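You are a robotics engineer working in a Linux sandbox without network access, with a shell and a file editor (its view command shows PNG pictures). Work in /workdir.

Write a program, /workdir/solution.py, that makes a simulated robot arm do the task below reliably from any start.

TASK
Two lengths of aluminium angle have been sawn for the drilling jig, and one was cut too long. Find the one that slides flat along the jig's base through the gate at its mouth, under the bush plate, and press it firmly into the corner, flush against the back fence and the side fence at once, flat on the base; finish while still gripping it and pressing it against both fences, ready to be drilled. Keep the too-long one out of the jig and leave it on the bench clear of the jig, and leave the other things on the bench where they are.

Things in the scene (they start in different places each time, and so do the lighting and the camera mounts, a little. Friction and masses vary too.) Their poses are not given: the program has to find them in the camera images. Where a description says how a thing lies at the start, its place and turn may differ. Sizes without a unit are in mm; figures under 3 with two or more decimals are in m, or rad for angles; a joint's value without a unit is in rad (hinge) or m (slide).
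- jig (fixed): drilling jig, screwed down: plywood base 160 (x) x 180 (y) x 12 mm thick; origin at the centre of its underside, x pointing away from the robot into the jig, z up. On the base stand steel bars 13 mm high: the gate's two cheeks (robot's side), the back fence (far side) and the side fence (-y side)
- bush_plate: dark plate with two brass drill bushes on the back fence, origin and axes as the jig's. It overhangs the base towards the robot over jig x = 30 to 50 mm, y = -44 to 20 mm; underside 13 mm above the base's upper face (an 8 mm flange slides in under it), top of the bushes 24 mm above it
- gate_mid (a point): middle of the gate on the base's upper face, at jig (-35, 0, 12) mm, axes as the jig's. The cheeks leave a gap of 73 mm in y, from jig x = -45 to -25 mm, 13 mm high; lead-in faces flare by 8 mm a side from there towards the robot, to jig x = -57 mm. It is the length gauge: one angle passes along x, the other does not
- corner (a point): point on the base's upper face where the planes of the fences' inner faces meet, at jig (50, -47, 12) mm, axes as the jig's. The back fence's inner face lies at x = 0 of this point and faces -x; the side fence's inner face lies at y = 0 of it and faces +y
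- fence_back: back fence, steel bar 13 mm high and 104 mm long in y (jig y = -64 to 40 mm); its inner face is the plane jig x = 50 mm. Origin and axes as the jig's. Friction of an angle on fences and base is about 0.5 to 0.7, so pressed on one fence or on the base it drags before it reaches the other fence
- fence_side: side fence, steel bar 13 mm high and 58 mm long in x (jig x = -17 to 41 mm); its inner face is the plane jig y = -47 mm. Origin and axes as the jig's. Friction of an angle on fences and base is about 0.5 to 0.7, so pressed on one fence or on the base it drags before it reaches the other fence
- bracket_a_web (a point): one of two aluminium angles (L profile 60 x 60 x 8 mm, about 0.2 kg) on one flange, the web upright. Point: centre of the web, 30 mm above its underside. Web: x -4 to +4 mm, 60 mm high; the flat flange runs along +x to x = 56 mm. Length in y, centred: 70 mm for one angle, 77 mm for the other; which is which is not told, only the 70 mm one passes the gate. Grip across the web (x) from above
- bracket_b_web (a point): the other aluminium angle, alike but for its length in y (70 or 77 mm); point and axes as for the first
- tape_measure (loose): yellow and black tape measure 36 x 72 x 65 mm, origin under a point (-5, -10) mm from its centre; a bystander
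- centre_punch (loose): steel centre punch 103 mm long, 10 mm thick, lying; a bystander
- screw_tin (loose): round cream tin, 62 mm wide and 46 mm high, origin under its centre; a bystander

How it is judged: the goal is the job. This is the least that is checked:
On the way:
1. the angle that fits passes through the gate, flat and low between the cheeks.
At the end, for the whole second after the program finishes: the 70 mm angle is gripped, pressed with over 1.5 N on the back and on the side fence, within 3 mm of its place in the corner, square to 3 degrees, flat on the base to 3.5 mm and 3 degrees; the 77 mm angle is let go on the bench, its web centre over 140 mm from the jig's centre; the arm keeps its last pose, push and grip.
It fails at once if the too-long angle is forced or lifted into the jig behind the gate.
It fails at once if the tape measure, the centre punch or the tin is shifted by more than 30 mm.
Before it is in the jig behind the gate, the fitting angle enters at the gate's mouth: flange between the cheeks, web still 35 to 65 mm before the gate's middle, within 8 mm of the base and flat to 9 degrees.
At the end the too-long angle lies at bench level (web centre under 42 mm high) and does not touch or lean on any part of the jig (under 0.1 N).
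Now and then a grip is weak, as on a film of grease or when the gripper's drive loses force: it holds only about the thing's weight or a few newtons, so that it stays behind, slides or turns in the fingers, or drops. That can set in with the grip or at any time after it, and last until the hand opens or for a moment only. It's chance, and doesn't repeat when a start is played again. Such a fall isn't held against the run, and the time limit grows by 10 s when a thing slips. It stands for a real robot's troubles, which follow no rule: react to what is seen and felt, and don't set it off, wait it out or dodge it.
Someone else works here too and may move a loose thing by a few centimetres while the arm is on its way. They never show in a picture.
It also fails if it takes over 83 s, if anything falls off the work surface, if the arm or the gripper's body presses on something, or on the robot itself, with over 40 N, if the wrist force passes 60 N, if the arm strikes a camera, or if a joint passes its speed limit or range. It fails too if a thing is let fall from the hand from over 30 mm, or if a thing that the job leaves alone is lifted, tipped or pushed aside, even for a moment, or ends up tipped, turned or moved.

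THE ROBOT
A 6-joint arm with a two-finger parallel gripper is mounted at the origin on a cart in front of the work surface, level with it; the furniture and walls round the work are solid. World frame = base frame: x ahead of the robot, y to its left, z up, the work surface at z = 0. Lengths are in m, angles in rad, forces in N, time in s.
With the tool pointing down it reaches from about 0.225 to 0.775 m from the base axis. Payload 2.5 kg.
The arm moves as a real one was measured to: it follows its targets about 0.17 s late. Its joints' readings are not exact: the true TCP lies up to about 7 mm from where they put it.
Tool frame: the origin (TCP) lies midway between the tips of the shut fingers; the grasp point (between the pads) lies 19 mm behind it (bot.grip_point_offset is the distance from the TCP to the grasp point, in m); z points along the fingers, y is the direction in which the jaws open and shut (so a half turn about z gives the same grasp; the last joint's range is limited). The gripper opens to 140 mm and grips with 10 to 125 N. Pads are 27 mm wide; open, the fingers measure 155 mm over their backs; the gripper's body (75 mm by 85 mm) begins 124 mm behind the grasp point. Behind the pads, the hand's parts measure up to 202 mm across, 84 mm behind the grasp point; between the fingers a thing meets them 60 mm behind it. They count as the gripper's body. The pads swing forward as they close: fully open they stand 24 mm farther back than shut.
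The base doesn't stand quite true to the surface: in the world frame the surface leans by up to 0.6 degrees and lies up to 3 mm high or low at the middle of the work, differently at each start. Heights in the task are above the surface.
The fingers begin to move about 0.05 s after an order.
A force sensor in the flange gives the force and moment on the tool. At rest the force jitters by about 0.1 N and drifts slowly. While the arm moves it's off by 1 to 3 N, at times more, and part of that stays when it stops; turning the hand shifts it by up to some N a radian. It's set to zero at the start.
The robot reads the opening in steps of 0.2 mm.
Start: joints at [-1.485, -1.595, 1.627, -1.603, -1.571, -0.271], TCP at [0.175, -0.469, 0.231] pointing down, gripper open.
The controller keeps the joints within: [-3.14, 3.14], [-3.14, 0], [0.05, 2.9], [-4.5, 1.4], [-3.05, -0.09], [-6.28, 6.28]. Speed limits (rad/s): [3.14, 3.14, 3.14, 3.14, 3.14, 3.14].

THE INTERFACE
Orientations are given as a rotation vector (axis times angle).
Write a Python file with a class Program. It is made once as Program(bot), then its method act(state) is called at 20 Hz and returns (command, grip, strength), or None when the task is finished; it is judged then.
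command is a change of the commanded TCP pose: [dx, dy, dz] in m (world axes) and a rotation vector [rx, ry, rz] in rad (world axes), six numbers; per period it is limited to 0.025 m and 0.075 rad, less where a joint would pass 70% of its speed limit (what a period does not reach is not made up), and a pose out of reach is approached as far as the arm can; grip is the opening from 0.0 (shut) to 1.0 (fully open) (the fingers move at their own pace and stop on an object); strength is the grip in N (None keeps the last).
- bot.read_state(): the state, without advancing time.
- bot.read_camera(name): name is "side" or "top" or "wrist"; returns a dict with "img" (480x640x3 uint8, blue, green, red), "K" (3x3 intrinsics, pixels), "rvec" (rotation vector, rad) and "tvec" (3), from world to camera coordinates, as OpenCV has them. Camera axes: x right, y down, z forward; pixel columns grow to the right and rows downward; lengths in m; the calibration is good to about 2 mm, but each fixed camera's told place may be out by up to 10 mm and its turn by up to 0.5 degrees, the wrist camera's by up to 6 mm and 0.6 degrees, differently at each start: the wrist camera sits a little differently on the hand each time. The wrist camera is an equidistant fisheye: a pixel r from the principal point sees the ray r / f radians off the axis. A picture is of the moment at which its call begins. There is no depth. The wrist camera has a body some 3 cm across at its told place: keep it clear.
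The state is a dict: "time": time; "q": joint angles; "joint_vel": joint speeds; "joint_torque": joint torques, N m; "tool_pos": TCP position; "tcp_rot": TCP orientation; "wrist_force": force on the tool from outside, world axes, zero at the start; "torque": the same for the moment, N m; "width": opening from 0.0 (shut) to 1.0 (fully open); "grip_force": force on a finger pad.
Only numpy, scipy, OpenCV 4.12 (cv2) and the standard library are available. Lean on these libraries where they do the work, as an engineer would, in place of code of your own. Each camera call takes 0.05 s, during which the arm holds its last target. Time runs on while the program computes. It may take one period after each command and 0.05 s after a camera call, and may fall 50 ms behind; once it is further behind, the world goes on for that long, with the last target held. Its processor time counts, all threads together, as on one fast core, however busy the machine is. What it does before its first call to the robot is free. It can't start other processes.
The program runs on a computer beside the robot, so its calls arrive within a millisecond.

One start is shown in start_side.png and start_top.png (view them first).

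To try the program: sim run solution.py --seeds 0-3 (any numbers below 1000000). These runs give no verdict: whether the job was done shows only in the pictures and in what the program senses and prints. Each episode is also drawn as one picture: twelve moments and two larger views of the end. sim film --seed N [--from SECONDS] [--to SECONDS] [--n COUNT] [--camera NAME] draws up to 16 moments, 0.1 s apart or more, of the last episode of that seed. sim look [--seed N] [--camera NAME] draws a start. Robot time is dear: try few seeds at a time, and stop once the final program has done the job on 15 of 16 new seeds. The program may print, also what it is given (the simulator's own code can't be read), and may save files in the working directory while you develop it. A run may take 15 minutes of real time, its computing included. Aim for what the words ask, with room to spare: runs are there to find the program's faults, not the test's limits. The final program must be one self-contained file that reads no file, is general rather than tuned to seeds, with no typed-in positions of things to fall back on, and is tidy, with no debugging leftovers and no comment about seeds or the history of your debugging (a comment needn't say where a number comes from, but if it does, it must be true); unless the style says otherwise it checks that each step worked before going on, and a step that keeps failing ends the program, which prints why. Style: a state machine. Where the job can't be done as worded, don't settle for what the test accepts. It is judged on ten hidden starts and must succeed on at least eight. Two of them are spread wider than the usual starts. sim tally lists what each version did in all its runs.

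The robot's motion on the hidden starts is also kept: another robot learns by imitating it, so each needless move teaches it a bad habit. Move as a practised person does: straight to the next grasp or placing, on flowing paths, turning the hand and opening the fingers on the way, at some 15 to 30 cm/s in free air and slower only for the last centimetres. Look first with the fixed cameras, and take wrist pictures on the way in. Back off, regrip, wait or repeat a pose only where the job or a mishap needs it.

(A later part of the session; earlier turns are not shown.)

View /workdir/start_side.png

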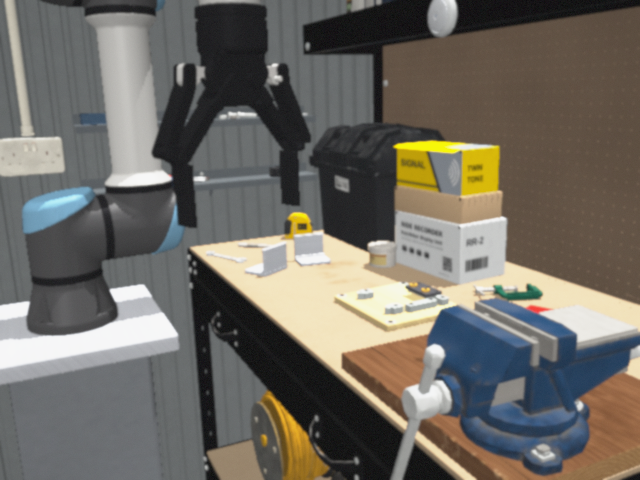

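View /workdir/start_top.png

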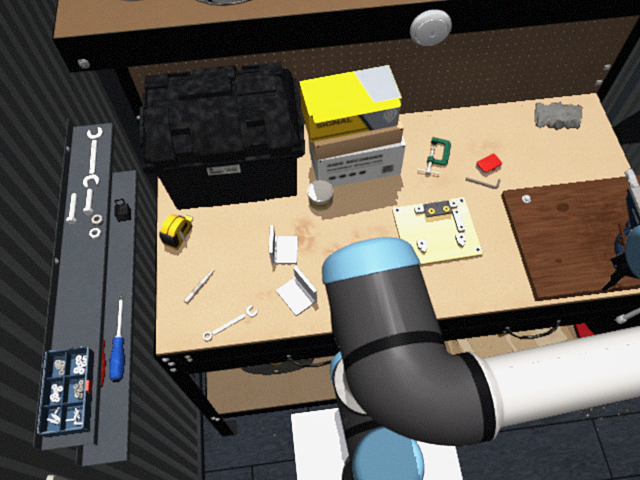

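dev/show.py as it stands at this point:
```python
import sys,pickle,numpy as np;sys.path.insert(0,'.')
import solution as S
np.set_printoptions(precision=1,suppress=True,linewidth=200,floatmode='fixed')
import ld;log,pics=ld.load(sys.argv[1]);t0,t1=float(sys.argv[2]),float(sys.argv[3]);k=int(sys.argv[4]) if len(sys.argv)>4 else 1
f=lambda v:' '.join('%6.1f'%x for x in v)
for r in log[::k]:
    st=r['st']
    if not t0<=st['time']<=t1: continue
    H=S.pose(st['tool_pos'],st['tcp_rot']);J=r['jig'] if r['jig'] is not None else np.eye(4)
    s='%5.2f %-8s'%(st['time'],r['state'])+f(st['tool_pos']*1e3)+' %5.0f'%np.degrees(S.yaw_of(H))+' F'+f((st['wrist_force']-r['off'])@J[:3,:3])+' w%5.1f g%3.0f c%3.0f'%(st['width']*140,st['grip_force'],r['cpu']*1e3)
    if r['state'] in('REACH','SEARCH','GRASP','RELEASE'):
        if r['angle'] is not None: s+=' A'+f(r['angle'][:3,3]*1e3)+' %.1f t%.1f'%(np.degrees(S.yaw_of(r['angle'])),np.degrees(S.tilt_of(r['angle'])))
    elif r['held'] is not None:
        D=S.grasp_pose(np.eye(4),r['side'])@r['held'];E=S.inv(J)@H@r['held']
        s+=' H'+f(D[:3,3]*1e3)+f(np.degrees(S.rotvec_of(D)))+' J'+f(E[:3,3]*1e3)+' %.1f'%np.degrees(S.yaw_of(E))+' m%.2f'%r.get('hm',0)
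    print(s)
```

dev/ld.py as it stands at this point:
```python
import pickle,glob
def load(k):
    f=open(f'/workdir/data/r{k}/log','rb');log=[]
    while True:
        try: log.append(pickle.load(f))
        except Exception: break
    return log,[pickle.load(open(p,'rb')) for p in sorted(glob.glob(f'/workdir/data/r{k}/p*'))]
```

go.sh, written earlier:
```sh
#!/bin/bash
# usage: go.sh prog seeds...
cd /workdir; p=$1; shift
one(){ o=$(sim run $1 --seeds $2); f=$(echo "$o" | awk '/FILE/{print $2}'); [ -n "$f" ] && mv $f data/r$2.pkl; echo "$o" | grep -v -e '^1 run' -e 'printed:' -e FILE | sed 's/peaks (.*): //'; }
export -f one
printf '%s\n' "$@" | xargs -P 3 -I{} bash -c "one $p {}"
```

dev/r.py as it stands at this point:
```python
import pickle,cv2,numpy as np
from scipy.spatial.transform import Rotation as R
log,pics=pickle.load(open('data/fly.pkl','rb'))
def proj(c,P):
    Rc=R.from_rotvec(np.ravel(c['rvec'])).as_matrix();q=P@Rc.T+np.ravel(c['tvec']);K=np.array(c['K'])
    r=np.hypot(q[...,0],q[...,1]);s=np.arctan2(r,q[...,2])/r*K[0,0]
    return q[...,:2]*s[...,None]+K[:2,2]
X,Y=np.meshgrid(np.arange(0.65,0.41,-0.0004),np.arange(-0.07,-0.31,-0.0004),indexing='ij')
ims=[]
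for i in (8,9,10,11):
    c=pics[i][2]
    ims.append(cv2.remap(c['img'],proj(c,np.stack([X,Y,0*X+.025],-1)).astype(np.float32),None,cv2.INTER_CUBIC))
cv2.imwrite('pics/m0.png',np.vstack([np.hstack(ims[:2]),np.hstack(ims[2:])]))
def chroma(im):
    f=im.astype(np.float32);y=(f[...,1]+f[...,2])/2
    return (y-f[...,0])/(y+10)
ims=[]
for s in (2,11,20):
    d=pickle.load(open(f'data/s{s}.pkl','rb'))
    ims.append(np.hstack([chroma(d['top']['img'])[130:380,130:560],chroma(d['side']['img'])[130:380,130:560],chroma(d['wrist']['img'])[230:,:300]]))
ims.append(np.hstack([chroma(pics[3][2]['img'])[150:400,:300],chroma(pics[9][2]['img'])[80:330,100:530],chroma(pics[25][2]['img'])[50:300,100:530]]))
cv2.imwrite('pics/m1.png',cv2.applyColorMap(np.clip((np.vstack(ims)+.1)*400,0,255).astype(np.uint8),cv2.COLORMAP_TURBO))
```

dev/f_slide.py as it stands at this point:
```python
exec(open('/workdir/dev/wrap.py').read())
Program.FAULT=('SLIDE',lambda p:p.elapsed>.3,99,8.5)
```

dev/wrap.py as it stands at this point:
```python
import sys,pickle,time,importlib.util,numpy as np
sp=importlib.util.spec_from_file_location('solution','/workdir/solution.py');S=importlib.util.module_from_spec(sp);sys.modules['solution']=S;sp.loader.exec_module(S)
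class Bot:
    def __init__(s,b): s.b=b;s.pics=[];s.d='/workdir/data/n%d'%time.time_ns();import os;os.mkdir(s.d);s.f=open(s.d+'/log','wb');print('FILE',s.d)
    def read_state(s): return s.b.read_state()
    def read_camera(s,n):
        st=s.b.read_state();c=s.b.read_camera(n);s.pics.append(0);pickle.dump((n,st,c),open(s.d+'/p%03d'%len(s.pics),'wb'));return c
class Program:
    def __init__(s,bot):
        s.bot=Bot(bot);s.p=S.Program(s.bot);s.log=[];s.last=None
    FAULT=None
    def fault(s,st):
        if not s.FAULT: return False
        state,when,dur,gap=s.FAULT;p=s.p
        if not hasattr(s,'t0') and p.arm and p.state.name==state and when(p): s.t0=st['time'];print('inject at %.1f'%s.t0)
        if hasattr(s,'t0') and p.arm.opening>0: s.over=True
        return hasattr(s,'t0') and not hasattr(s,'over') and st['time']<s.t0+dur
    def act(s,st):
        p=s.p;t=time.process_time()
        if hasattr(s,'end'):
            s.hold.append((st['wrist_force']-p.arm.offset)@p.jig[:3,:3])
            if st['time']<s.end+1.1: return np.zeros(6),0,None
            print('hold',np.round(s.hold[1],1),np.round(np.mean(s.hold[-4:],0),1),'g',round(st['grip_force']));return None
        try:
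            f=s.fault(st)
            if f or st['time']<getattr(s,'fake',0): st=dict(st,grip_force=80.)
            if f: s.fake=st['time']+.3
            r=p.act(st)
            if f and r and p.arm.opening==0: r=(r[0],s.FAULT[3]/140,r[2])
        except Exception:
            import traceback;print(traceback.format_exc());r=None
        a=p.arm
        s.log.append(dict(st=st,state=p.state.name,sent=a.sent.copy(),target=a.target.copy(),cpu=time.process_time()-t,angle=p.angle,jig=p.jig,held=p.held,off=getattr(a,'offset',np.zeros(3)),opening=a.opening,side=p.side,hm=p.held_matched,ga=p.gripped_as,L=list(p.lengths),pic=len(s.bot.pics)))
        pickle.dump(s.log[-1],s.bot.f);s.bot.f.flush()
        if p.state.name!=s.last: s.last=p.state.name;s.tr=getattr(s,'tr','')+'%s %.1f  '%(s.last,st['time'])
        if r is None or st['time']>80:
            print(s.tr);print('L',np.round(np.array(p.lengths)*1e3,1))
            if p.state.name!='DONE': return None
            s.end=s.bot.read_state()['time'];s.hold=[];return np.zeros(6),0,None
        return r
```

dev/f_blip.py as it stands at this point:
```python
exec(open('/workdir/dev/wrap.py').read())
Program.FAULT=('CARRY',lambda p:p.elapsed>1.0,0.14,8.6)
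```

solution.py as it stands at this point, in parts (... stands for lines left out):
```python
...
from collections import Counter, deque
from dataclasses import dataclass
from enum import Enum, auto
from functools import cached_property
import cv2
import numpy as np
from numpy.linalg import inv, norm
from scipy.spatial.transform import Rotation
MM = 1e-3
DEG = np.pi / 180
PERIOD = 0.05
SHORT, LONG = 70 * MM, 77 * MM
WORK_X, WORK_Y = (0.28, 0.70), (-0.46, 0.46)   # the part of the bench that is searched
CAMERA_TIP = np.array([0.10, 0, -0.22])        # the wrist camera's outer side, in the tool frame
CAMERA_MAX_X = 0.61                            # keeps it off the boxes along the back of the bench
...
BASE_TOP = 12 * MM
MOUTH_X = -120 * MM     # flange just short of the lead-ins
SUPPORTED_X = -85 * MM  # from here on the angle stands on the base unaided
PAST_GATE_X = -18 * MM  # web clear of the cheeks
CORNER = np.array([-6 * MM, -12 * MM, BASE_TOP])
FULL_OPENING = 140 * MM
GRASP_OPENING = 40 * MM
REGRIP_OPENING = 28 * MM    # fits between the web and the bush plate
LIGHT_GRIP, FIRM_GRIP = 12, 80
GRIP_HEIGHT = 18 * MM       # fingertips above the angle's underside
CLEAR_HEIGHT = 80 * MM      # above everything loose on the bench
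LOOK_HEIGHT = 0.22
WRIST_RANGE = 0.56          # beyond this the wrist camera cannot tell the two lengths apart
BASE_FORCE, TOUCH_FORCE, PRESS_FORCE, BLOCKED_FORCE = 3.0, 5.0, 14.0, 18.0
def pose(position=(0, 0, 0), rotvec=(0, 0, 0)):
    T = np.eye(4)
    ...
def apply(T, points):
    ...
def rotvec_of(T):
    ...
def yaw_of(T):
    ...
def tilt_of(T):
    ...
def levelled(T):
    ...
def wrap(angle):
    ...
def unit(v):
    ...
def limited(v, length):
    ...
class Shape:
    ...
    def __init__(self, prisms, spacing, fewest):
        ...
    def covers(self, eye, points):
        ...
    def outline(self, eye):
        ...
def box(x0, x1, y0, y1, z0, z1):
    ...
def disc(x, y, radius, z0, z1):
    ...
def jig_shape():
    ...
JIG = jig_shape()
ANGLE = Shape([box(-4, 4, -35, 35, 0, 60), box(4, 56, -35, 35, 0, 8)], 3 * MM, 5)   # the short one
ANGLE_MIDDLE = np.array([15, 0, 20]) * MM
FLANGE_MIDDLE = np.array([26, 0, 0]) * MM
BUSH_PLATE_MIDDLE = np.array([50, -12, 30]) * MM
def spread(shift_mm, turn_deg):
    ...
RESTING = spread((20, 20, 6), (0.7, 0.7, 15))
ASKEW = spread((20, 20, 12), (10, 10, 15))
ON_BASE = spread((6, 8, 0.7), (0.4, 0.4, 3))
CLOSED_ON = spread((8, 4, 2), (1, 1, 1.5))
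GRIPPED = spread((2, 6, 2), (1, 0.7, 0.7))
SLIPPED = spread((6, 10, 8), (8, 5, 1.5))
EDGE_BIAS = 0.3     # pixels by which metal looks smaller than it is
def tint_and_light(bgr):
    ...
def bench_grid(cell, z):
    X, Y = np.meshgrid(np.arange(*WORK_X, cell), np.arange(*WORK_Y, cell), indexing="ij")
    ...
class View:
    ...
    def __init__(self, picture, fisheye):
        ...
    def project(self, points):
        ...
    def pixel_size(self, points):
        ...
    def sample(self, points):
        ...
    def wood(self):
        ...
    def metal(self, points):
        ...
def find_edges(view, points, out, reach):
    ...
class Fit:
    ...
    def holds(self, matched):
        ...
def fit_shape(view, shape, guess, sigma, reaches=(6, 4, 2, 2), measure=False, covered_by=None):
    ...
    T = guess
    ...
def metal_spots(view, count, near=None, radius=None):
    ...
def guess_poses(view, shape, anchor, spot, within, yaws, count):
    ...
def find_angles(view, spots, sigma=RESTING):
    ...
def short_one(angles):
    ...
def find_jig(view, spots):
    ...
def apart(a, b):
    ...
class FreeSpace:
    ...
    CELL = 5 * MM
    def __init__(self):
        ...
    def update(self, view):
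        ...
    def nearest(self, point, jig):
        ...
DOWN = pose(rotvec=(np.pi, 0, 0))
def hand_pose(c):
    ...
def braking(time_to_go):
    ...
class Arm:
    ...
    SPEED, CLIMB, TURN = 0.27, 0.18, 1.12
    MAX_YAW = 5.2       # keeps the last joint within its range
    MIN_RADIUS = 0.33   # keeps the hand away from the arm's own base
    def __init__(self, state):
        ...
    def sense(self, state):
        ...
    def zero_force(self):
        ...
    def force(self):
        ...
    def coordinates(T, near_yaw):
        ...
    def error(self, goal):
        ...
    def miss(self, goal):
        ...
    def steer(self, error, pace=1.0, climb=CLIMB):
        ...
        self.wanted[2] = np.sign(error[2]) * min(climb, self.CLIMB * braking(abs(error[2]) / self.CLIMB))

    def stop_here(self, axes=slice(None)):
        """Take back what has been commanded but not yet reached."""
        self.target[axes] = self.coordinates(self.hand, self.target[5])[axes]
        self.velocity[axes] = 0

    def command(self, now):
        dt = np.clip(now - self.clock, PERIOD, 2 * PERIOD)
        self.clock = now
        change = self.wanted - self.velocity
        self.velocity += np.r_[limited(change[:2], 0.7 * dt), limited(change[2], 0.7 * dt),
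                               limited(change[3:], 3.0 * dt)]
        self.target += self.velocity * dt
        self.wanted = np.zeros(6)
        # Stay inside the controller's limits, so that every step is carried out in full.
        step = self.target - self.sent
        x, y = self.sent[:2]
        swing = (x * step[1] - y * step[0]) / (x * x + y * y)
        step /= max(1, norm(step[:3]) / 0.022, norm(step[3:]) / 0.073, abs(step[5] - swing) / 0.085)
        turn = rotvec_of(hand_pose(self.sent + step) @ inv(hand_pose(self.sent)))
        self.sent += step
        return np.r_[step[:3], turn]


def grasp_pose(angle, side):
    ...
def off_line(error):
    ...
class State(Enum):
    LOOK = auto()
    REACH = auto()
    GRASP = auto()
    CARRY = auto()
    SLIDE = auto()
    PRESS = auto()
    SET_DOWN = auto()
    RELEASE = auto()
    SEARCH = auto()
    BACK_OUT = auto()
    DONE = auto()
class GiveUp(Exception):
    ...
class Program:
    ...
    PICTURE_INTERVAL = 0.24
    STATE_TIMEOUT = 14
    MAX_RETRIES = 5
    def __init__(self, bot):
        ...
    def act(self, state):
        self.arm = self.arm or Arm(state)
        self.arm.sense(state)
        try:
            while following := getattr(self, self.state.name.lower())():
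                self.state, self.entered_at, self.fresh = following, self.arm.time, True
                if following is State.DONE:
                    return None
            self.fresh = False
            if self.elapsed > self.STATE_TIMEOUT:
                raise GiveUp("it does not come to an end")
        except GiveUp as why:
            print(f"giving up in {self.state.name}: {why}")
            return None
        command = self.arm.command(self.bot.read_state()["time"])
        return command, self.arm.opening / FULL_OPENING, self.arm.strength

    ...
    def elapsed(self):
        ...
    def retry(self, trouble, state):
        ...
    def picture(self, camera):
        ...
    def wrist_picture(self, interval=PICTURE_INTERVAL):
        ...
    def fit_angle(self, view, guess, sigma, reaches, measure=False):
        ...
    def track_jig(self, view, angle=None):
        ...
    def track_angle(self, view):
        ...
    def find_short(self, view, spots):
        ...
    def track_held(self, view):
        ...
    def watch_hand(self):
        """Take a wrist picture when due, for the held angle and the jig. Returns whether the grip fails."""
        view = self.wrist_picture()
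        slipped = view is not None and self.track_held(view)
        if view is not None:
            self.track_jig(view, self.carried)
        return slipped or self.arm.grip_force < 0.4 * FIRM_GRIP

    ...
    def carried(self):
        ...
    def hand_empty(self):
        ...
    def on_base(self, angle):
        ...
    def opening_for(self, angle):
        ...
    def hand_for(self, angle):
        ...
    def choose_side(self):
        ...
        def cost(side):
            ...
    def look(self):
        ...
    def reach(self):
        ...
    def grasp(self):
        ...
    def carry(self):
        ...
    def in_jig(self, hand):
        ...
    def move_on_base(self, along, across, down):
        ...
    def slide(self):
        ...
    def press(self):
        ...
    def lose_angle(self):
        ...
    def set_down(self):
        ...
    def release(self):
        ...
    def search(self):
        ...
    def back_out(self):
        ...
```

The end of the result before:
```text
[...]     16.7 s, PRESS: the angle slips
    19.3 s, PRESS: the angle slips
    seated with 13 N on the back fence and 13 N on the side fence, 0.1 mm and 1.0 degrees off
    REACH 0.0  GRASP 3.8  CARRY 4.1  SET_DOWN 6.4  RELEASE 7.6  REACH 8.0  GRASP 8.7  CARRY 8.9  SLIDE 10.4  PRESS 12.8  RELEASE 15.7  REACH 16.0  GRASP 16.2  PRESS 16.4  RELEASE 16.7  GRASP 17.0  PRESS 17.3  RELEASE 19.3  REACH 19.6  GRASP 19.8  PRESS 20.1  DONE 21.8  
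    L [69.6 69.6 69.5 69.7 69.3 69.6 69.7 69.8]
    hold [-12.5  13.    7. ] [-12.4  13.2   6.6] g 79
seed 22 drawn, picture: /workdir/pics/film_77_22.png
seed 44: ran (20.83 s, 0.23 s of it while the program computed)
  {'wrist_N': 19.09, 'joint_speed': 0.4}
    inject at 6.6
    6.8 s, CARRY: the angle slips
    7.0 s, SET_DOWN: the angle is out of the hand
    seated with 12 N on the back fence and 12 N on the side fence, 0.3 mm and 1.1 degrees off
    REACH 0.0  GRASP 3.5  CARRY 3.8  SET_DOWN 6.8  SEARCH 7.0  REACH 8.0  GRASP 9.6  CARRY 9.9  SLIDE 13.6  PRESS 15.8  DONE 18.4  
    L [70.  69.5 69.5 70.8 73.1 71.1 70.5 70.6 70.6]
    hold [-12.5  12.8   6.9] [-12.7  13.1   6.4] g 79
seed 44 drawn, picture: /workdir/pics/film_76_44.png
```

```bash
cd /workdir; python3 dev/show.py 22 14.2 20.6 1 | cut -c1-150
```

```text
14.29 PRESS    565.0 -209.5   33.5   -86 F  -4.1    4.5    4.5 w  6.0 g 79 c  1 H  -0.1    0.6   -0.8  -1.1   -0.3    0.3 J  -5.9  -11.8   10.2 -0.1 m
14.34 PRESS    565.0 -209.5   33.5   -86 F  -6.4    5.1    6.6 w  6.0 g 79 c  1 H  -0.1    0.6   -0.8  -1.1   -0.3    0.3 J  -5.8  -11.8   10.2 -0.1 m
14.39 PRESS    565.1 -209.4   33.5   -86 F  -9.1    5.6    8.3 w  6.0 g 79 c  1 H  -0.1    0.6   -0.8  -1.1   -0.3    0.3 J  -5.8  -11.8   10.2 -0.1 m
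14.44 PRESS    565.2 -209.4   33.6   -86 F -10.6    5.7    9.6 w  6.0 g 80 c 16 H  -0.3    0.5   -0.8  -1.1   -0.3    0.3 J  -5.9  -11.8   10.1 -0.0 m
14.54 PRESS    565.3 -209.5   33.6   -86 F -12.9    5.8   11.0 w  6.0 g 80 c  1 H  -0.3    0.5   -0.8  -1.1   -0.3    0.3 J  -5.8  -11.9   10.2 -0.0 m
14.59 PRESS    565.4 -209.5   33.6   -86 F -13.7    5.9   10.7 w  6.0 g 80 c  1 H  -0.3    0.5   -0.8  -1.1   -0.3    0.3 J  -5.8  -11.9   10.2 -0.0 m
14.64 PRESS    565.4 -209.6   33.7   -86 F -13.7    5.7   10.7 w  6.0 g 80 c  0 H  -0.3    0.5   -0.8  -1.1   -0.3    0.3 J  -5.7  -11.9   10.2 -0.0 m
14.69 PRESS    565.5 -209.6   33.7   -86 F -14.1    6.4   10.6 w  6.0 g 80 c 15 H  -0.4    0.6   -0.6  -1.1   -0.2    0.3 J  -5.9  -11.9   10.5 -0.0 m
14.79 PRESS    565.5 -209.8   33.7   -86 F -14.3    6.7    9.9 w  6.0 g 80 c  1 H  -0.4    0.6   -0.6  -1.1   -0.2    0.3 J  -5.8  -12.1   10.6 -0.0 m
14.84 PRESS    565.5 -209.9   33.8   -86 F -13.8    6.7    8.9 w  6.0 g 80 c  1 H  -0.4    0.6   -0.6  -1.1   -0.2    0.3 J  -5.8  -12.2   10.6 -0.0 m
14.89 PRESS    565.6 -210.0   33.8   -86 F -13.4    7.0    7.9 w  6.0 g 80 c  1 H  -0.4    0.6   -0.6  -1.1   -0.2    0.3 J  -5.8  -12.3   10.6 -0.0 m
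14.94 PRESS    565.6 -210.1   33.8   -86 F -12.7    6.9    7.2 w  6.0 g 80 c 15 H  -0.5    1.1   -0.6  -1.1   -0.1    0.2 J  -5.8  -11.9   10.8 -0.1 m
15.04 PRESS    565.6 -210.5   33.9   -86 F -12.6    6.7    6.3 w  6.0 g 80 c  1 H  -0.5    1.1   -0.6  -1.1   -0.1    0.2 J  -5.8  -12.2   10.8 -0.1 m
15.09 PRESS    565.7 -210.6   33.9   -86 F -11.9    6.9    6.0 w  6.0 g 80 c  1 H  -0.5    1.1   -0.6  -1.1   -0.1    0.2 J  -5.8  -12.3   10.8 -0.1 m
15.14 PRESS    565.7 -210.8   33.9   -86 F -11.9    7.0    6.0 w  6.0 g 80 c  1 H  -0.5    1.1   -0.6  -1.1   -0.1    0.2 J  -5.8  -12.5   10.9 -0.0 m
15.19 PRESS    565.7 -211.0   34.0   -86 F -11.6    6.9    6.4 w  6.0 g 80 c 18 H  -0.6    2.0   -0.7  -1.0   -0.1    0.2 J  -5.9  -11.8   10.7 -0.0 m
15.29 PRESS    565.8 -211.3   34.0   -86 F -12.1    7.1    6.2 w  6.0 g 80 c  1 H  -0.6    2.0   -0.7  -1.0   -0.1    0.2 J  -5.9  -12.1   10.7 -0.0 m
15.34 PRESS    565.8 -211.4   34.0   -86 F -12.4    7.0    6.4 w  6.0 g 80 c  1 H  -0.6    2.0   -0.7  -1.0   -0.1    0.2 J  -5.8  -12.2   10.7 -0.0 m
15.39 PRESS    565.8 -211.6   34.0   -86 F -12.6    7.5    6.4 w  6.0 g 80 c  1 H  -0.6    2.0   -0.7  -1.0   -0.1    0.2 J  -5.8  -12.4   10.8 -0.0 m
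15.44 PRESS    565.9 -211.8   34.1   -86 F -12.8    6.9    6.1 w  6.0 g 80 c 15 H  -0.6    2.7   -0.6  -1.0   -0.0    0.2 J  -5.9  -11.9   10.9 -0.1 m
15.54 PRESS    565.9 -212.1   34.1   -86 F -13.4    7.6    6.4 w  6.0 g 80 c  1 H  -0.6    2.7   -0.6  -1.0   -0.0    0.2 J  -5.8  -12.2   10.9 -0.1 m
15.59 PRESS    565.9 -212.3   34.1   -86 F -13.2    7.0    6.6 w  6.0 g 80 c  1 H  -0.6    2.7   -0.6  -1.0   -0.0    0.2 J  -5.8  -12.3   11.0 -0.1 m
15.64 PRESS    566.0 -212.5   34.2   -86 F -14.0    7.5    6.3 w  6.0 g 80 c  1 H  -0.6    2.7   -0.6  -1.0   -0.0    0.2 J  -5.8  -12.5   11.0 -0.1 m
15.69 RELEASE  566.0 -212.6   34.2   -86 F -13.7    7.3    6.1 w  6.0 g 80 c 16 A 565.0 -209.0   15.5 4.1 t0.8
15.79 RELEASE  566.0 -213.0   34.2   -86 F -13.3    6.9    5.9 w  6.0 g 80 c  1 A 565.0 -209.0   15.5 4.1 t0.8
15.84 RELEASE  565.9 -212.9   34.2   -86 F -10.8    5.4    5.8 w  6.0 g 80 c  1 A 565.0 -209.0   15.5 4.1 t0.8
15.89 RELEASE  565.8 -212.8   34.1   -86 F  -8.1    3.4    4.9 w  6.0 g 80 c  1 A 565.0 -209.0   15.5 4.1 t0.8
15.94 RELEASE  565.7 -212.7   34.1   -86 F  -6.3    2.3    4.2 w  6.0 g 80 c  1 A 565.0 -209.0   15.5 4.1 t0.8
15.99 RELEASE  566.0 -212.7   34.1   -86 F   0.0   -0.2    2.7 w 15.9 g  0 c  1 A 565.0 -209.0   15.5 4.1 t0.8
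16.04 REACH    566.2 -212.8   34.3   -86 F  -0.7   -0.0    2.2 w 26.8 g  0 c 22 A 564.3 -209.1   15.4 4.2 t0.8
16.14 REACH    566.0 -212.7   34.2   -86 F  -0.4   -0.4    2.1 w 28.0 g  0 c  1 A 564.3 -209.1   15.4 4.2 t0.8
16.19 REACH    565.9 -212.2   34.1   -86 F  -0.5   -0.2    2.0 w 28.0 g  0 c  1 A 564.3 -209.1   15.4 4.2 t0.8
16.24 GRASP    565.5 -211.3   33.8   -86 F  -0.3   -0.2    2.0 w 28.0 g  0 c  1 A 564.3 -209.1   15.4 4.2 t0.8
16.29 GRASP    565.2 -210.6   33.7   -86 F  -0.8   -0.1    2.3 w 28.0 g  0 c  0 A 564.3 -209.1   15.4 4.2 t0.8
16.34 GRASP    564.9 -210.0   33.6   -86 F  -0.6   -0.1    2.1 w 18.1 g  0 c  1 A 564.3 -209.1   15.4 4.2 t0.8
16.39 GRASP    564.8 -209.7   33.5   -86 F  -1.6    0.2    7.3 w  7.7 g 14 c  1 A 564.3 -209.1   15.4 4.2 t0.8
16.44 PRESS    564.7 -209.7   33.7   -86 F  -1.9   -1.3    4.9 w  6.0 g 78 c 13 H  -0.2    0.9   -0.7  -0.9   -0.2    0.2 J  -6.1  -11.8   10.9 0.3 m0
16.54 PRESS    564.7 -209.7   33.7   -86 F  -1.6   -1.4    4.9 w  6.0 g 79 c  1 H  -0.2    0.9   -0.7  -0.9   -0.2    0.2 J  -6.1  -11.8   10.9 0.3 m0
16.59 PRESS    564.7 -209.8   33.7   -86 F  -2.0   -0.7    5.3 w  6.0 g 79 c  1 H  -0.2    0.9   -0.7  -0.9   -0.2    0.2 J  -6.2  -11.8   10.9 0.3 m0
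16.64 PRESS    564.7 -209.8   33.8   -86 F  -2.4    0.0    5.6 w  6.0 g 79 c  1 H  -0.2    0.9   -0.7  -0.9   -0.2    0.2 J  -6.2  -11.9   10.9 0.2 m0
16.69 RELEASE  564.7 -209.8   33.6   -86 F  -0.9   -0.0    2.9 w  7.7 g 14 c 16 A 564.4 -209.0   14.7 4.5 t1.1
16.79 RELEASE  564.7 -210.0   33.6   -86 F  -0.6    0.6    2.6 w  7.9 g  5 c  1 A 564.4 -209.0   14.7 4.5 t1.1
16.84 RELEASE  564.7 -210.0   33.6   -86 F  -0.7    0.5    2.1 w  7.9 g  5 c  1 A 564.4 -209.0   14.7 4.5 t1.1
16.89 RELEASE  564.7 -210.0   33.6   -86 F  -0.2   -0.2    1.6 w  7.9 g  5 c  1 A 564.4 -209.0   14.7 4.5 t1.1
16.94 RELEASE  564.7 -209.9   33.6   -86 F  -0.3   -0.2    1.7 w  7.9 g  5 c  1 A 564.4 -209.0   14.7 4.5 t1.1
16.99 RELEASE  564.7 -209.9   33.6   -86 F  -0.4   -0.3    2.1 w 17.8 g  0 c  1 A 564.4 -209.0   14.7 4.5 t1.1
17.04 GRASP    564.7 -209.9   33.6   -86 F  -0.6   -0.0    2.4 w 27.4 g  0 c 23 A 564.4 -208.9   14.7 4.5 t1.2
17.14 GRASP    564.7 -209.8   33.6   -86 F  -0.8    0.1    2.2 w 28.0 g  0 c  1 A 564.4 -208.9   14.7 4.5 t1.2
17.19 GRASP    564.7 -209.8   33.6   -86 F  -0.6   -0.2    1.9 w 18.1 g  0 c  1 A 564.4 -208.9   14.7 4.5 t1.2
17.24 GRASP    564.7 -209.9   33.6   -86 F  -2.8    1.0    6.5 w  7.7 g 14 c  1 A 564.4 -208.9   14.7 4.5 t1.2
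17.29 PRESS    564.6 -209.9   33.8   -86 F  -2.7    0.6    5.9 w  6.0 g 79 c 14 H  -0.1    1.0   -1.4  -1.3   -0.3    0.2 J  -6.2  -11.8   10.5 0.4 m0
17.39 PRESS    564.6 -209.9   33.9   -86 F  -3.0    1.1    6.4 w  6.0 g 79 c  1 H  -0.1    1.0   -1.4  -1.3   -0.3    0.2 J  -6.2  -11.8   10.5 0.5 m0
17.44 PRESS    564.6 -209.9   33.8   -86 F  -3.2    1.7    6.4 w  6.0 g 79 c  0 H  -0.1    1.0   -1.4  -1.3   -0.3    0.2 J  -6.3  -11.9   10.5 0.5 m0
17.49 PRESS    564.6 -210.0   33.9   -86 F  -3.2    2.6    6.9 w  6.0 g 79 c  1 H  -0.1    1.0   -1.4  -1.3   -0.3    0.2 J  -6.3  -11.9   10.5 0.5 m0
17.54 PRESS    564.6 -210.0   33.9   -86 F  -3.3    3.4    7.0 w  6.0 g 79 c 15 H  -0.1    1.0   -1.6  -1.5   -0.4    0.1 J  -6.2  -11.8    9.8 0.4 m0
17.64 PRESS    564.6 -210.1   33.9   -86 F  -2.9    5.3    7.4 w  6.0 g 79 c  0 H  -0.1    1.0   -1.6  -1.5   -0.4    0.1 J  -6.2  -11.9    9.8 0.4 m0
17.69 PRESS    564.6 -210.1   33.9   -86 F  -2.9    6.3    7.9 w  6.0 g 79 c  1 H  -0.1    1.0   -1.6  -1.5   -0.4    0.1 J  -6.2  -11.9    9.8 0.3 m0
17.74 PRESS    564.6 -210.2   33.9   -86 F  -3.4    6.9    8.1 w  6.0 g 79 c  1 H  -0.1    1.0   -1.6  -1.5   -0.4    0.1 J  -6.2  -11.9    9.9 0.3 m0
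17.79 PRESS    564.7 -210.2   34.0   -86 F  -4.4    7.6    9.1 w  6.0 g 79 c 14 H  -0.1    1.0   -1.6  -1.5   -0.4    0.3 J  -6.2  -11.9    9.8 0.4 m0
17.89 PRESS    564.8 -210.2   34.0   -86 F  -6.9    8.6   10.2 w  6.0 g 79 c  1 H  -0.1    1.0   -1.6  -1.5   -0.4    0.3 J  -6.1  -11.8    9.8 0.3 m0
17.94 PRESS    564.9 -210.1   34.0   -86 F  -7.9    9.0   10.5 w  6.0 g 79 c  1 H  -0.1    1.0   -1.6  -1.5   -0.4    0.3 J  -6.0  -11.8    9.9 0.3 m0
17.99 PRESS    564.9 -210.1   34.0   -86 F  -9.0    8.8   10.7 w  6.0 g 79 c  1 H  -0.1    1.0   -1.6  -1.5   -0.4    0.3 J  -5.9  -11.8    9.9 0.3 m0
18.04 PRESS    565.1 -210.3   34.1   -86 F  -8.9    5.9    8.4 w  6.0 g 79 c 15 H  -0.2    1.3   -1.5  -1.4   -0.3    0.2 J  -6.0  -11.9   10.1 0.1 m0
18.14 PRESS    565.3 -210.4   34.1   -86 F  -7.4    3.4    5.1 w  7.0 g 43 c  1 H  -0.2    1.3   -1.5  -1.4   -0.3    0.2 J  -5.8  -12.0   10.1 0.1 m0
18.19 PRESS    565.4 -210.4   34.1   -86 F  -7.7    3.1    5.4 w  7.0 g 39 c  1 H  -0.2    1.3   -1.5  -1.4   -0.3    0.2 J  -5.7  -12.0   10.1 0.1 m0
18.24 PRESS    565.5 -210.4   34.1   -86 F  -8.3    3.1    5.2 w  7.0 g 39 c  1 H  -0.2    1.3   -1.5  -1.4   -0.3    0.2 J  -5.7  -12.0   10.1 0.1 m0
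18.29 PRESS    565.5 -210.4   34.2   -86 F  -9.1    3.1    5.5 w  7.0 g 39 c 15 H  -0.5    1.7   -1.5  -1.4   -0.1    0.2 J  -5.9  -11.7   10.2 0.1 m0
18.39 PRESS    565.6 -210.4   34.2   -86 F  -9.6    2.7    5.8 w  7.0 g 39 c  1 H  -0.5    1.7   -1.5  -1.4   -0.1    0.2 J  -5.8  -11.7   10.2 0.0 m0
18.44 PRESS    565.7 -210.5   34.2   -86 F -10.3    2.5    6.1 w  7.0 g 39 c  1 H  -0.5    1.7   -1.5  -1.4   -0.1    0.2 J  -5.8  -11.8   10.3 0.0 m0
18.49 PRESS    565.8 -210.5   34.2   -86 F -10.9    2.6    5.6 w  7.0 g 39 c  1 H  -0.5    1.7   -1.5  -1.4   -0.1    0.2 J  -5.7  -11.8   10.3 0.0 m0
18.54 PRESS    565.8 -210.6   34.2   -86 F -11.3    2.2    5.6 w  7.0 g 39 c 15 H  -0.6    1.9   -1.3  -1.5   -0.1    0.2 J  -5.9  -11.6   10.3 -0.0 m
18.64 PRESS    565.9 -210.8   34.2   -86 F -12.2    2.7    5.7 w  7.0 g 39 c  1 H  -0.6    1.9   -1.3  -1.5   -0.1    0.2 J  -5.8  -11.8   10.3 -0.1 m
18.69 PRESS    565.9 -210.9   34.2   -86 F -12.4    3.0    5.7 w  7.0 g 39 c  1 H  -0.6    1.9   -1.3  -1.5   -0.1    0.2 J  -5.8  -12.0   10.3 -0.0 m
18.74 PRESS    566.0 -211.1   34.2   -86 F -12.5    2.9    5.3 w  7.0 g 39 c  1 H  -0.6    1.9   -1.3  -1.5   -0.1    0.2 J  -5.8  -12.1   10.3 -0.0 m
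18.79 PRESS    566.0 -211.4   34.1   -86 F -12.6    3.2    5.1 w  7.0 g 39 c 17 H  -0.7    2.7   -1.2  -1.5    0.0    0.2 J  -5.9  -11.5   10.3 -0.1 m
18.89 PRESS    566.1 -211.8   34.1   -86 F -13.1    3.6    4.3 w  7.0 g 39 c  1 H  -0.7    2.7   -1.2  -1.5    0.0    0.2 J  -5.8  -12.0   10.3 -0.0 m
18.94 PRESS    566.1 -212.0   34.1   -86 F -13.1    3.5    4.2 w  7.0 g 39 c  1 H  -0.7    2.7   -1.2  -1.5    0.0    0.2 J  -5.8  -12.2   10.3 -0.0 m
18.99 PRESS    566.1 -212.3   34.1   -86 F -13.0    3.7    4.2 w  7.0 g 39 c  1 H  -0.7    2.7   -1.2  -1.5    0.0    0.2 J  -5.8  -12.5   10.3 -0.0 m
19.04 PRESS    566.2 -212.6   34.1   -86 F -13.7    3.8    3.8 w  7.0 g 39 c 17 H  -0.8    3.8   -1.1  -1.4    0.0    0.1 J  -5.9  -11.7   10.4 -0.0 m
19.14 PRESS    566.2 -213.1   34.1   -86 F -13.5    3.7    4.2 w  7.0 g 39 c  1 H  -0.8    3.8   -1.1  -1.4    0.0    0.1 J  -5.9  -12.2   10.4 -0.0 m
19.19 PRESS    566.2 -213.3   34.1   -86 F -13.7    4.0    4.1 w  7.0 g 39 c  1 H  -0.8    3.8   -1.1  -1.4    0.0    0.1 J  -5.9  -12.4   10.4 -0.0 m
19.24 PRESS    566.2 -213.6   34.1   -86 F -13.8    4.0    3.6 w  7.0 g 39 c  1 H  -0.8    3.8   -1.1  -1.4    0.0    0.1 J  -5.8  -12.7   10.4 -0.0 m
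19.29 RELEASE  566.3 -213.9   34.1   -86 F -13.8    4.1    3.5 w  7.0 g 39 c 16 A 565.0 -208.8   14.9 4.1 t1.4
19.39 RELEASE  566.3 -214.3   34.1   -86 F -13.8    3.8    3.5 w  7.0 g 39 c  1 A 565.0 -208.8   14.9 4.1 t1.4
19.44 RELEASE  566.1 -214.3   34.0   -86 F -11.1    3.0    3.1 w  7.0 g 39 c  1 A 565.0 -208.8   14.9 4.1 t1.4
19.49 RELEASE  566.0 -214.2   33.9   -86 F  -8.4    1.2    2.3 w  7.0 g 39 c  1 A 565.0 -208.8   14.9 4.1 t1.4
19.54 RELEASE  566.4 -214.1   34.1   -86 F  -0.2    0.1    2.8 w 16.9 g  0 c  1 A 565.0 -208.8   14.9 4.1 t1.4
19.59 REACH    566.6 -214.1   34.2   -86 F  -0.4    0.0    2.3 w 27.2 g  0 c 24 A 564.1 -208.9   14.8 4.2 t1.3
19.69 REACH    566.4 -213.9   34.1   -86 F  -0.2   -0.1    2.3 w 28.0 g  0 c  1 A 564.1 -208.9   14.8 4.2 t1.3
19.74 REACH    566.1 -213.3   33.9   -86 F  -0.6   -0.6    2.4 w 28.0 g  0 c  2 A 564.1 -208.9   14.8 4.2 t1.3
19.79 REACH    565.6 -212.1   33.6   -86 F  -0.6    0.1    1.8 w 28.0 g  0 c  1 A 564.1 -208.9   14.8 4.2 t1.3
19.84 GRASP    565.2 -211.1   33.3   -86 F  -0.7    0.0    2.3 w 28.0 g  0 c 23 A 564.3 -208.9   14.8 4.2 t1.3
19.94 GRASP    564.7 -209.7   33.0   -86 F  -0.3   -0.3    2.4 w 28.0 g  0 c  1 A 564.3 -208.9   14.8 4.2 t1.3
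19.99 GRASP    564.6 -209.4   32.9   -86 F  -0.9   -0.5    2.4 w 18.1 g  0 c  1 A 564.3 -208.9   14.8 4.2 t1.3
20.04 GRASP    564.5 -209.3   32.9   -86 F  -0.2   -2.2    4.5 w  7.7 g 14 c  1 A 564.3 -208.9   14.8 4.2 t1.3
20.09 PRESS    564.6 -209.3   33.1   -86 F  -0.9   -1.2    3.9 w  6.0 g 78 c 13 H  -0.2    0.5   -0.7  -1.4   -0.3    0.3 J  -6.3  -11.8   10.5 0.4 m0
20.19 PRESS    564.6 -209.3   33.1   -86 F  -0.6   -1.4    4.7 w  6.0 g 79 c  1 H  -0.2    0.5   -0.7  -1.4   -0.3    0.3 J  -6.3  -11.8   10.5 0.4 m0
20.24 PRESS    564.6 -209.4   33.1   -86 F  -1.2   -0.6    5.4 w  6.0 g 79 c  1 H  -0.2    0.5   -0.7  -1.4   -0.3    0.3 J  -6.3  -11.9   10.5 0.4 m0
20.29 PRESS    564.6 -209.4   33.1   -86 F  -1.9    0.5    6.2 w  6.0 g 79 c  1 H  -0.2    0.5   -0.7  -1.4   -0.3    0.3 J  -6.3  -11.9   10.5 0.4 m0
20.34 PRESS    564.6 -209.5   33.1   -86 F  -2.1    1.5    6.7 w  6.0 g 79 c 17 H  -0.2    0.5   -0.8  -1.5   -0.3    0.3 J  -6.3  -11.8    9.9 0.4 m0
20.44 PRESS    564.6 -209.6   33.2   -86 F  -2.8    3.7    7.5 w  6.0 g 79 c  1 H  -0.2    0.5   -0.8  -1.5   -0.3    0.3 J  -6.2  -11.9    9.9 0.4 m0
20.49 PRESS    564.6 -209.6   33.2   -86 F  -2.8    4.7    7.8 w  6.0 g 79 c  1 H  -0.2    0.5   -0.8  -1.5   -0.3    0.3 J  -6.2  -11.9    9.9 0.4 m0
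20.54 PRESS    564.7 -209.6   33.2   -86 F  -2.7    5.7    8.1 w  6.0 g 79 c  1 H  -0.2    0.5   -0.8  -1.5   -0.3    0.3 J  -6.2  -12.0    9.9 0.3 m0
20.59 PRESS    564.7 -209.7   33.2   -86 F  -3.5    6.8    8.9 w  6.0 g 79 c 15 H  -0.1    0.5   -0.8  -1.5   -0.3    0.3 J  -6.1  -11.9    9.8 0.2 m0
```

```bash
cd /workdir; sed -i 's/0.4 \* FIRM_GRIP/0.7 * FIRM_GRIP/' solution.py; cat > dev/plot.py <<'E'
import sys;sys.path[:0]=['.','dev']
import ld,numpy as np,cv2,solution as S
rows=[]
for k in sys.argv[1:]:
    log,_=ld.load(k);t=np.array([r['st']['time'] for r in log]);p=np.array([r['st']['tool_pos'] for r in log])
    yaw=np.unwrap([S.yaw_of(S.pose(rotvec=r['st']['tcp_rot'])) for r in log])
    v=np.linalg.norm(np.gradient(p,t,axis=0),axis=1);w=np.abs(np.gradient(yaw,t))
    im=np.full((300,1300,3),255,np.uint8)
    pl=lambda x,y,c:cv2.polylines(im,[np.int32(np.c_[x,y])],False,c,1,cv2.LINE_AA)
    for g in (0,.1,.2,.3): pl([0,900],[280-g*800]*2,(220,220,220))
    pl(t*60,280-v*800,(255,0,0));pl(t*60,280-w*200,(0,160,0));pl(t*60,280-p[:,2]*800,(0,0,255))
    last=None
    for r in log:
        if r['state']!=last: last=r['state'];cv2.putText(im,last[:5],(int(r['st']['time']*60),15+12*(len(last)%2)),0,.35,(0,0,0))
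    pl(1100-p[:,1]*400,290-(p[:,0]-.1)*400,(0,0,0));pl(1100-p[:,1]*400,290-p[:,2]*400,(0,0,255))
    rows.append(im)
cv2.imwrite('pics/m0.png',np.vstack(rows))
E
python3 dev/plot.py 28 12 6 44
```

View /workdir/pics/m0.png

View /workdir/pics/film_75_28.png

```text
Traceback (most recent call last):
  File "/workdir/dev/plot.py", line 5, in <module>
    log,_=ld.load(k);t=np.array([r['st']['time'] for r in log]);p=np.array([r['st']['tool_pos'] for r in log])
          ~~~~~~~^^^
  File "/workdir/dev/ld.py", line 3, in load
    f=open(f'/workdir/data/r{k}/log','rb');log=[]
FileNotFoundError: [Errno 2] No such file or directory: '/workdir/data/r6/log'
```

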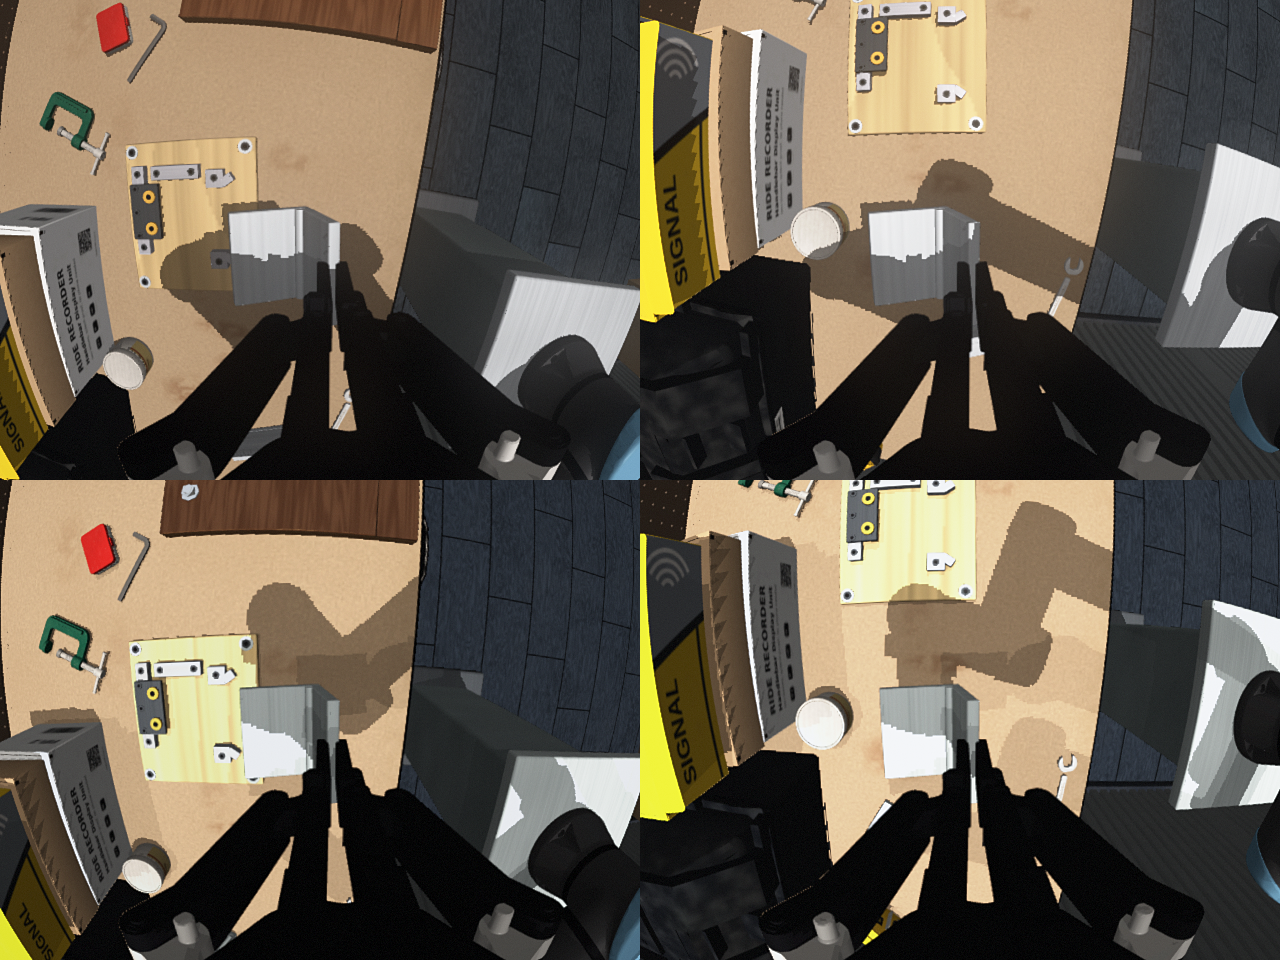

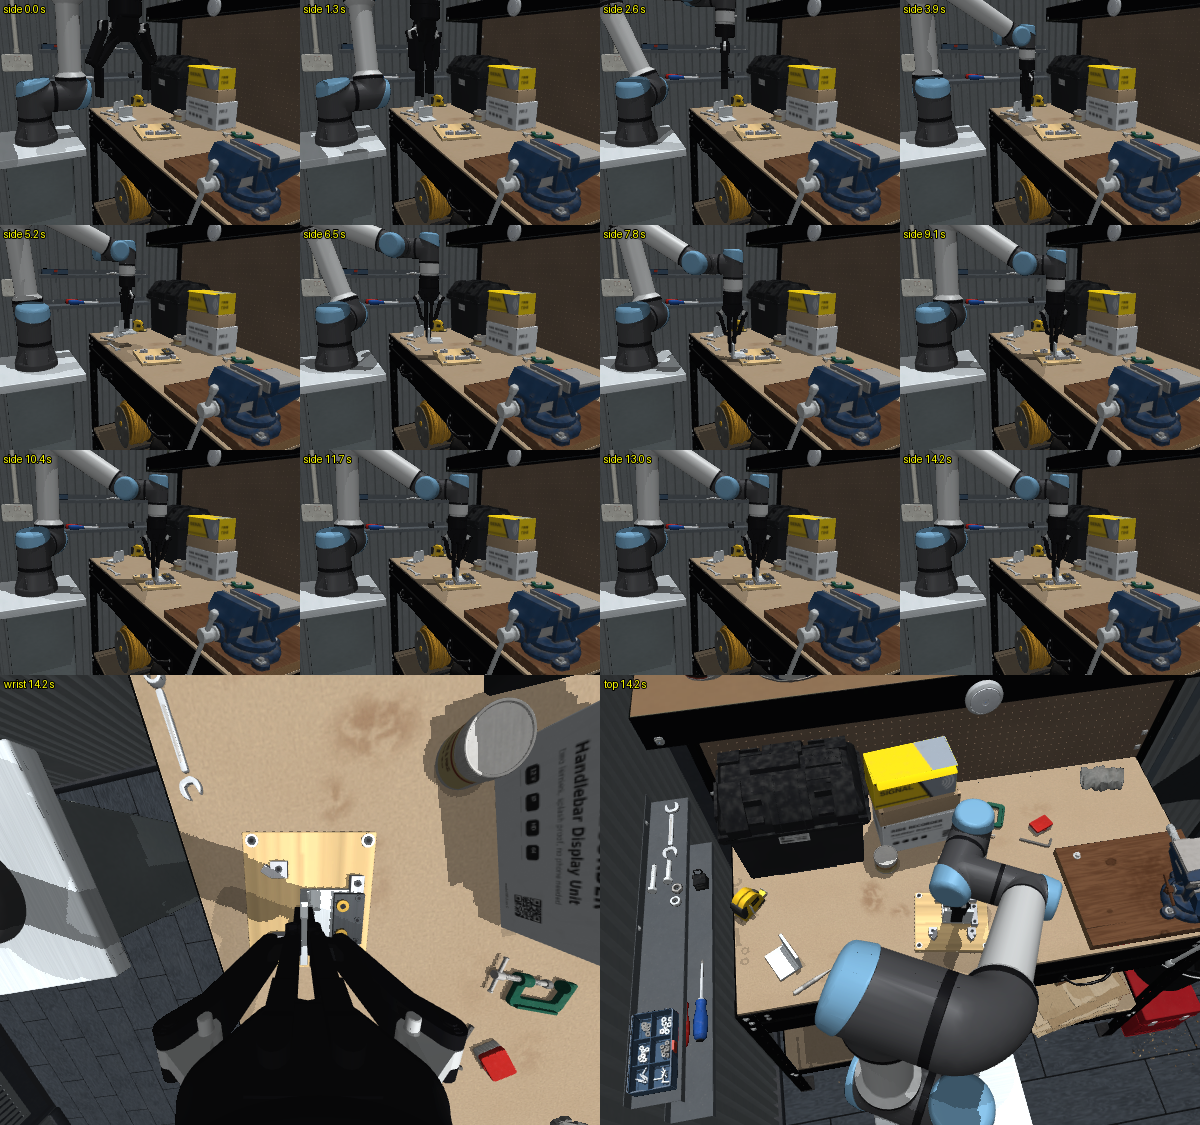

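```bash
cd /workdir; python3 dev/plot.py 28 12 13 44
```

View /workdir/pics/m0.png

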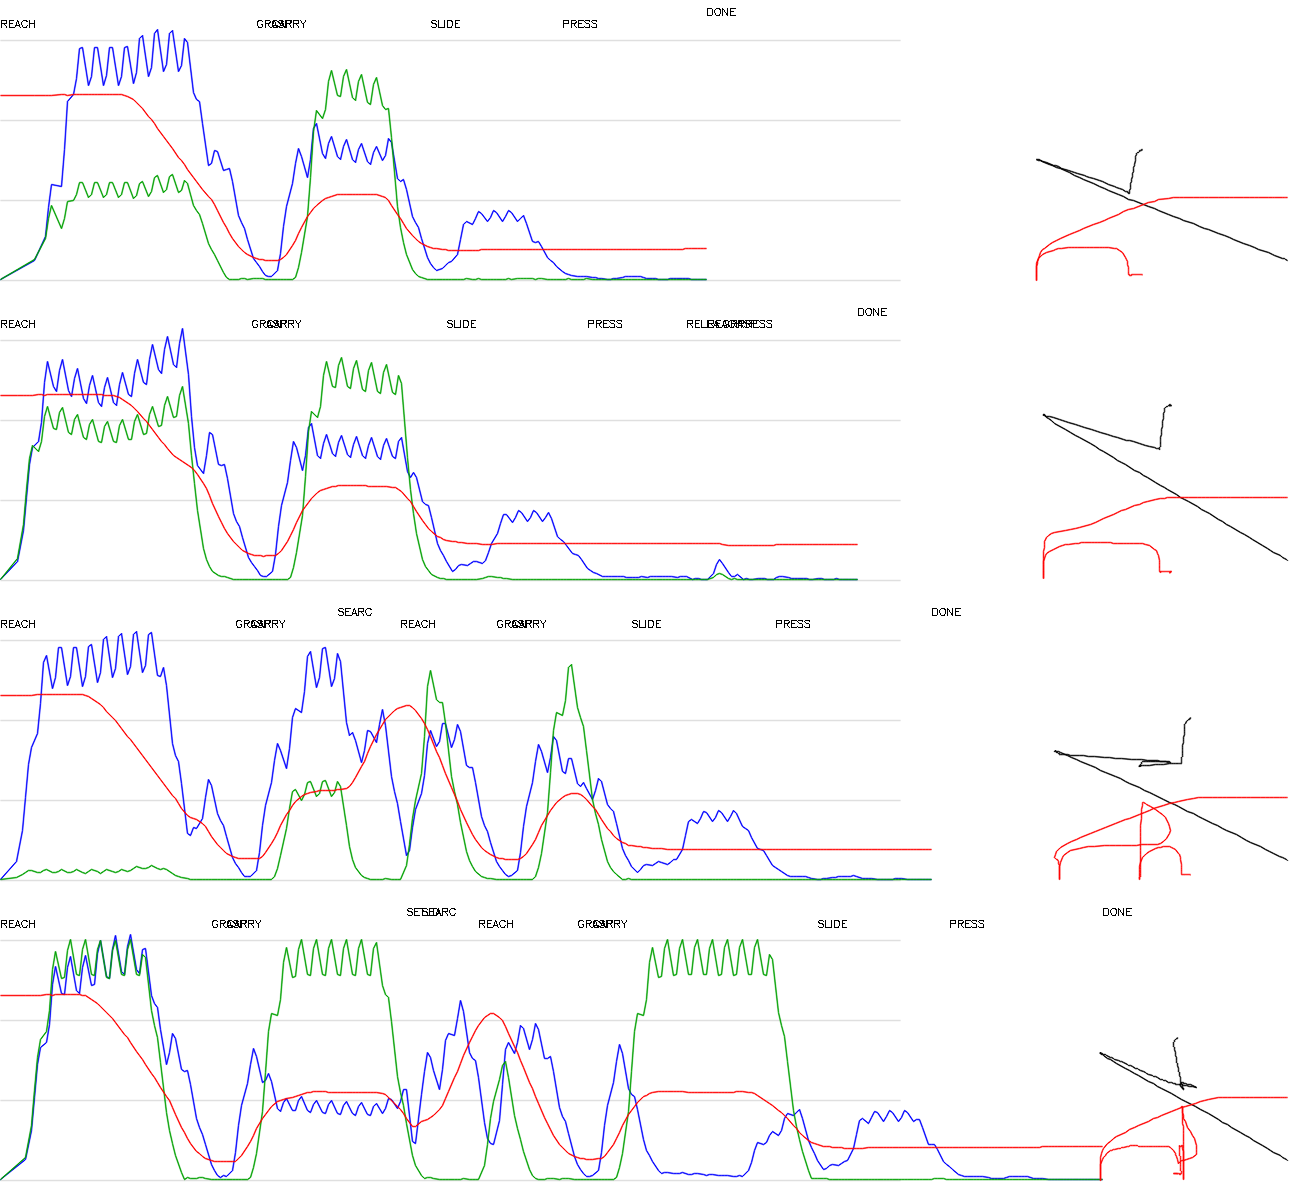

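```bash
cd /workdir; python3 - <<'E'
s=open('solution.py').read()
def R(a,b,n=1):
    global s
    assert s.count(a)==n,(a,s.count(a))
    s=s.replace(a,b)
R("""    def command(self, now):
""","""    def command(self, now, pause_next):
        \"\"\"This period's step. A picture holds the arm for a period: half is made up before, half after.\"\"\"
""")
R("        step = self.target - self.sent\n","        step = self.target + pause_next * self.velocity * PERIOD / 2 - self.sent\n")
R("""        command = self.arm.command(self.bot.read_state()["time"])
""","""        now = self.bot.read_state()["time"]
        command = self.arm.command(now, pause_next=now + PERIOD - self.pictured_at >= self.PICTURE_INTERVAL)
""")
open('solution.py','w').write(s)
base="exec(open('/workdir/dev/wrap.py').read())\n"
def jump(state,cond,to): return base+f"""
def fault(s,st):
    p=s.p
    if not hasattr(s,'t0') and p.state.name=='{state}' and {cond}:
        s.t0=st['time'];p.state=S.State.{to};p.fresh=True;p.entered_at=st['time'];print('inject',round(s.t0,1))
    return False
Program.fault=fault
"""
open('dev/f_tilt.py','w').write(jump('SLIDE','p.landed','RELEASE'))
open('dev/f_back.py','w').write(jump('PRESS','p.elapsed>1','BACK_OUT')+"""
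tj=S.Program.track_jig
def track(p,view,angle=None):
    was=p.jig_seen_at;tj(p,view,angle)
    if p.jig_seen_at!=was and p.state.name in('CARRY','SLIDE') and not p.entered and not hasattr(p,'once'): p.jig=p.jig@S.pose((0,.004,0))
    if p.state.name=='PRESS': p.once=1
S.Program.track_jig=track
""")
E
(dev/go.sh dev/f_tilt.py 29 43 &  dev/go.sh dev/f_back.py 36; wait)
```

```text
seed 36: ran (20.61 s, 0.36 s of it while the program computed)
  {'wrist_N': 36.08, 'joint_speed': 0.48}
    inject 10.6
    seated with 13 N on the back fence and 14 N on the side fence, 0.2 mm and 0.9 degrees off
    REACH 0.0  GRASP 3.9  CARRY 4.1  SLIDE 7.2  PRESS 9.5  BACK_OUT 10.6  SLIDE 13.2  PRESS 15.5  DONE 18.1  
    L [70.  69.7 69.8 69.7 69.8 69.5 69.6]
    hold [-13.3  13.6   6.2] [-13.   13.7   6.2] g 80
seed 36 drawn, picture: /workdir/pics/film_78_36.png
seed 43: ran (19.64 s, 0.29 s of it while the program computed)
  {'wrist_N': 20.22, 'joint_speed': 0.4}
    inject 6.6
    9.1 s, CARRY: the angle slips
    seated with 13 N on the back fence and 12 N on the side fence, 0.3 mm and 0.5 degrees off
    REACH 0.0  GRASP 3.7  CARRY 3.9  SLIDE 6.2  RELEASE 6.6  REACH 7.0  GRASP 8.5  CARRY 8.8  SET_DOWN 9.1  RELEASE 9.9  REACH 10.2  GRASP 10.6  CARRY 10.9  SLIDE 12.5  PRESS 14.7  DONE 17.1  
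    L [68.9 68.8 69.6 71.  71.9 70.7 68.8 68.9 69.1]
    hold [-12.7  12.4   6.9] [-12.8  12.5   7. ] g 80
seed 43 drawn, picture: /workdir/pics/film_79_43.png
seed 29: ran (22.13 s, 0.28 s of it while the program computed)
  {'wrist_N': 20.08, 'joint_speed': 0.35}
    4.3 s, CARRY: the angle slips
    5.6 s, CARRY: the angle slips
    inject 11.2
    seated with 12 N on the back fence and 12 N on the side fence, 0.6 mm and 0.4 degrees off
    REACH 0.0  GRASP 3.8  CARRY 4.1  SET_DOWN 4.3  RELEASE 4.4  REACH 4.8  GRASP 5.2  CARRY 5.4  SET_DOWN 5.6  RELEASE 5.8  REACH 6.1  GRASP 6.5  CARRY 6.8  SLIDE 10.7  RELEASE 11.2  REACH 11.6  GRASP 13.2  CARRY 13.4  SLIDE 15.0  PRESS 17.3  DONE 19.7  
    L [69.4 70.3 71.4 72.3 71.9 70.6 70.2 70.2 70.1]
    hold [-12.7  12.9   7.4] [-12.8  13.1   7.5] g 80
seed 29 drawn, picture: /workdir/pics/film_80_29.png
```

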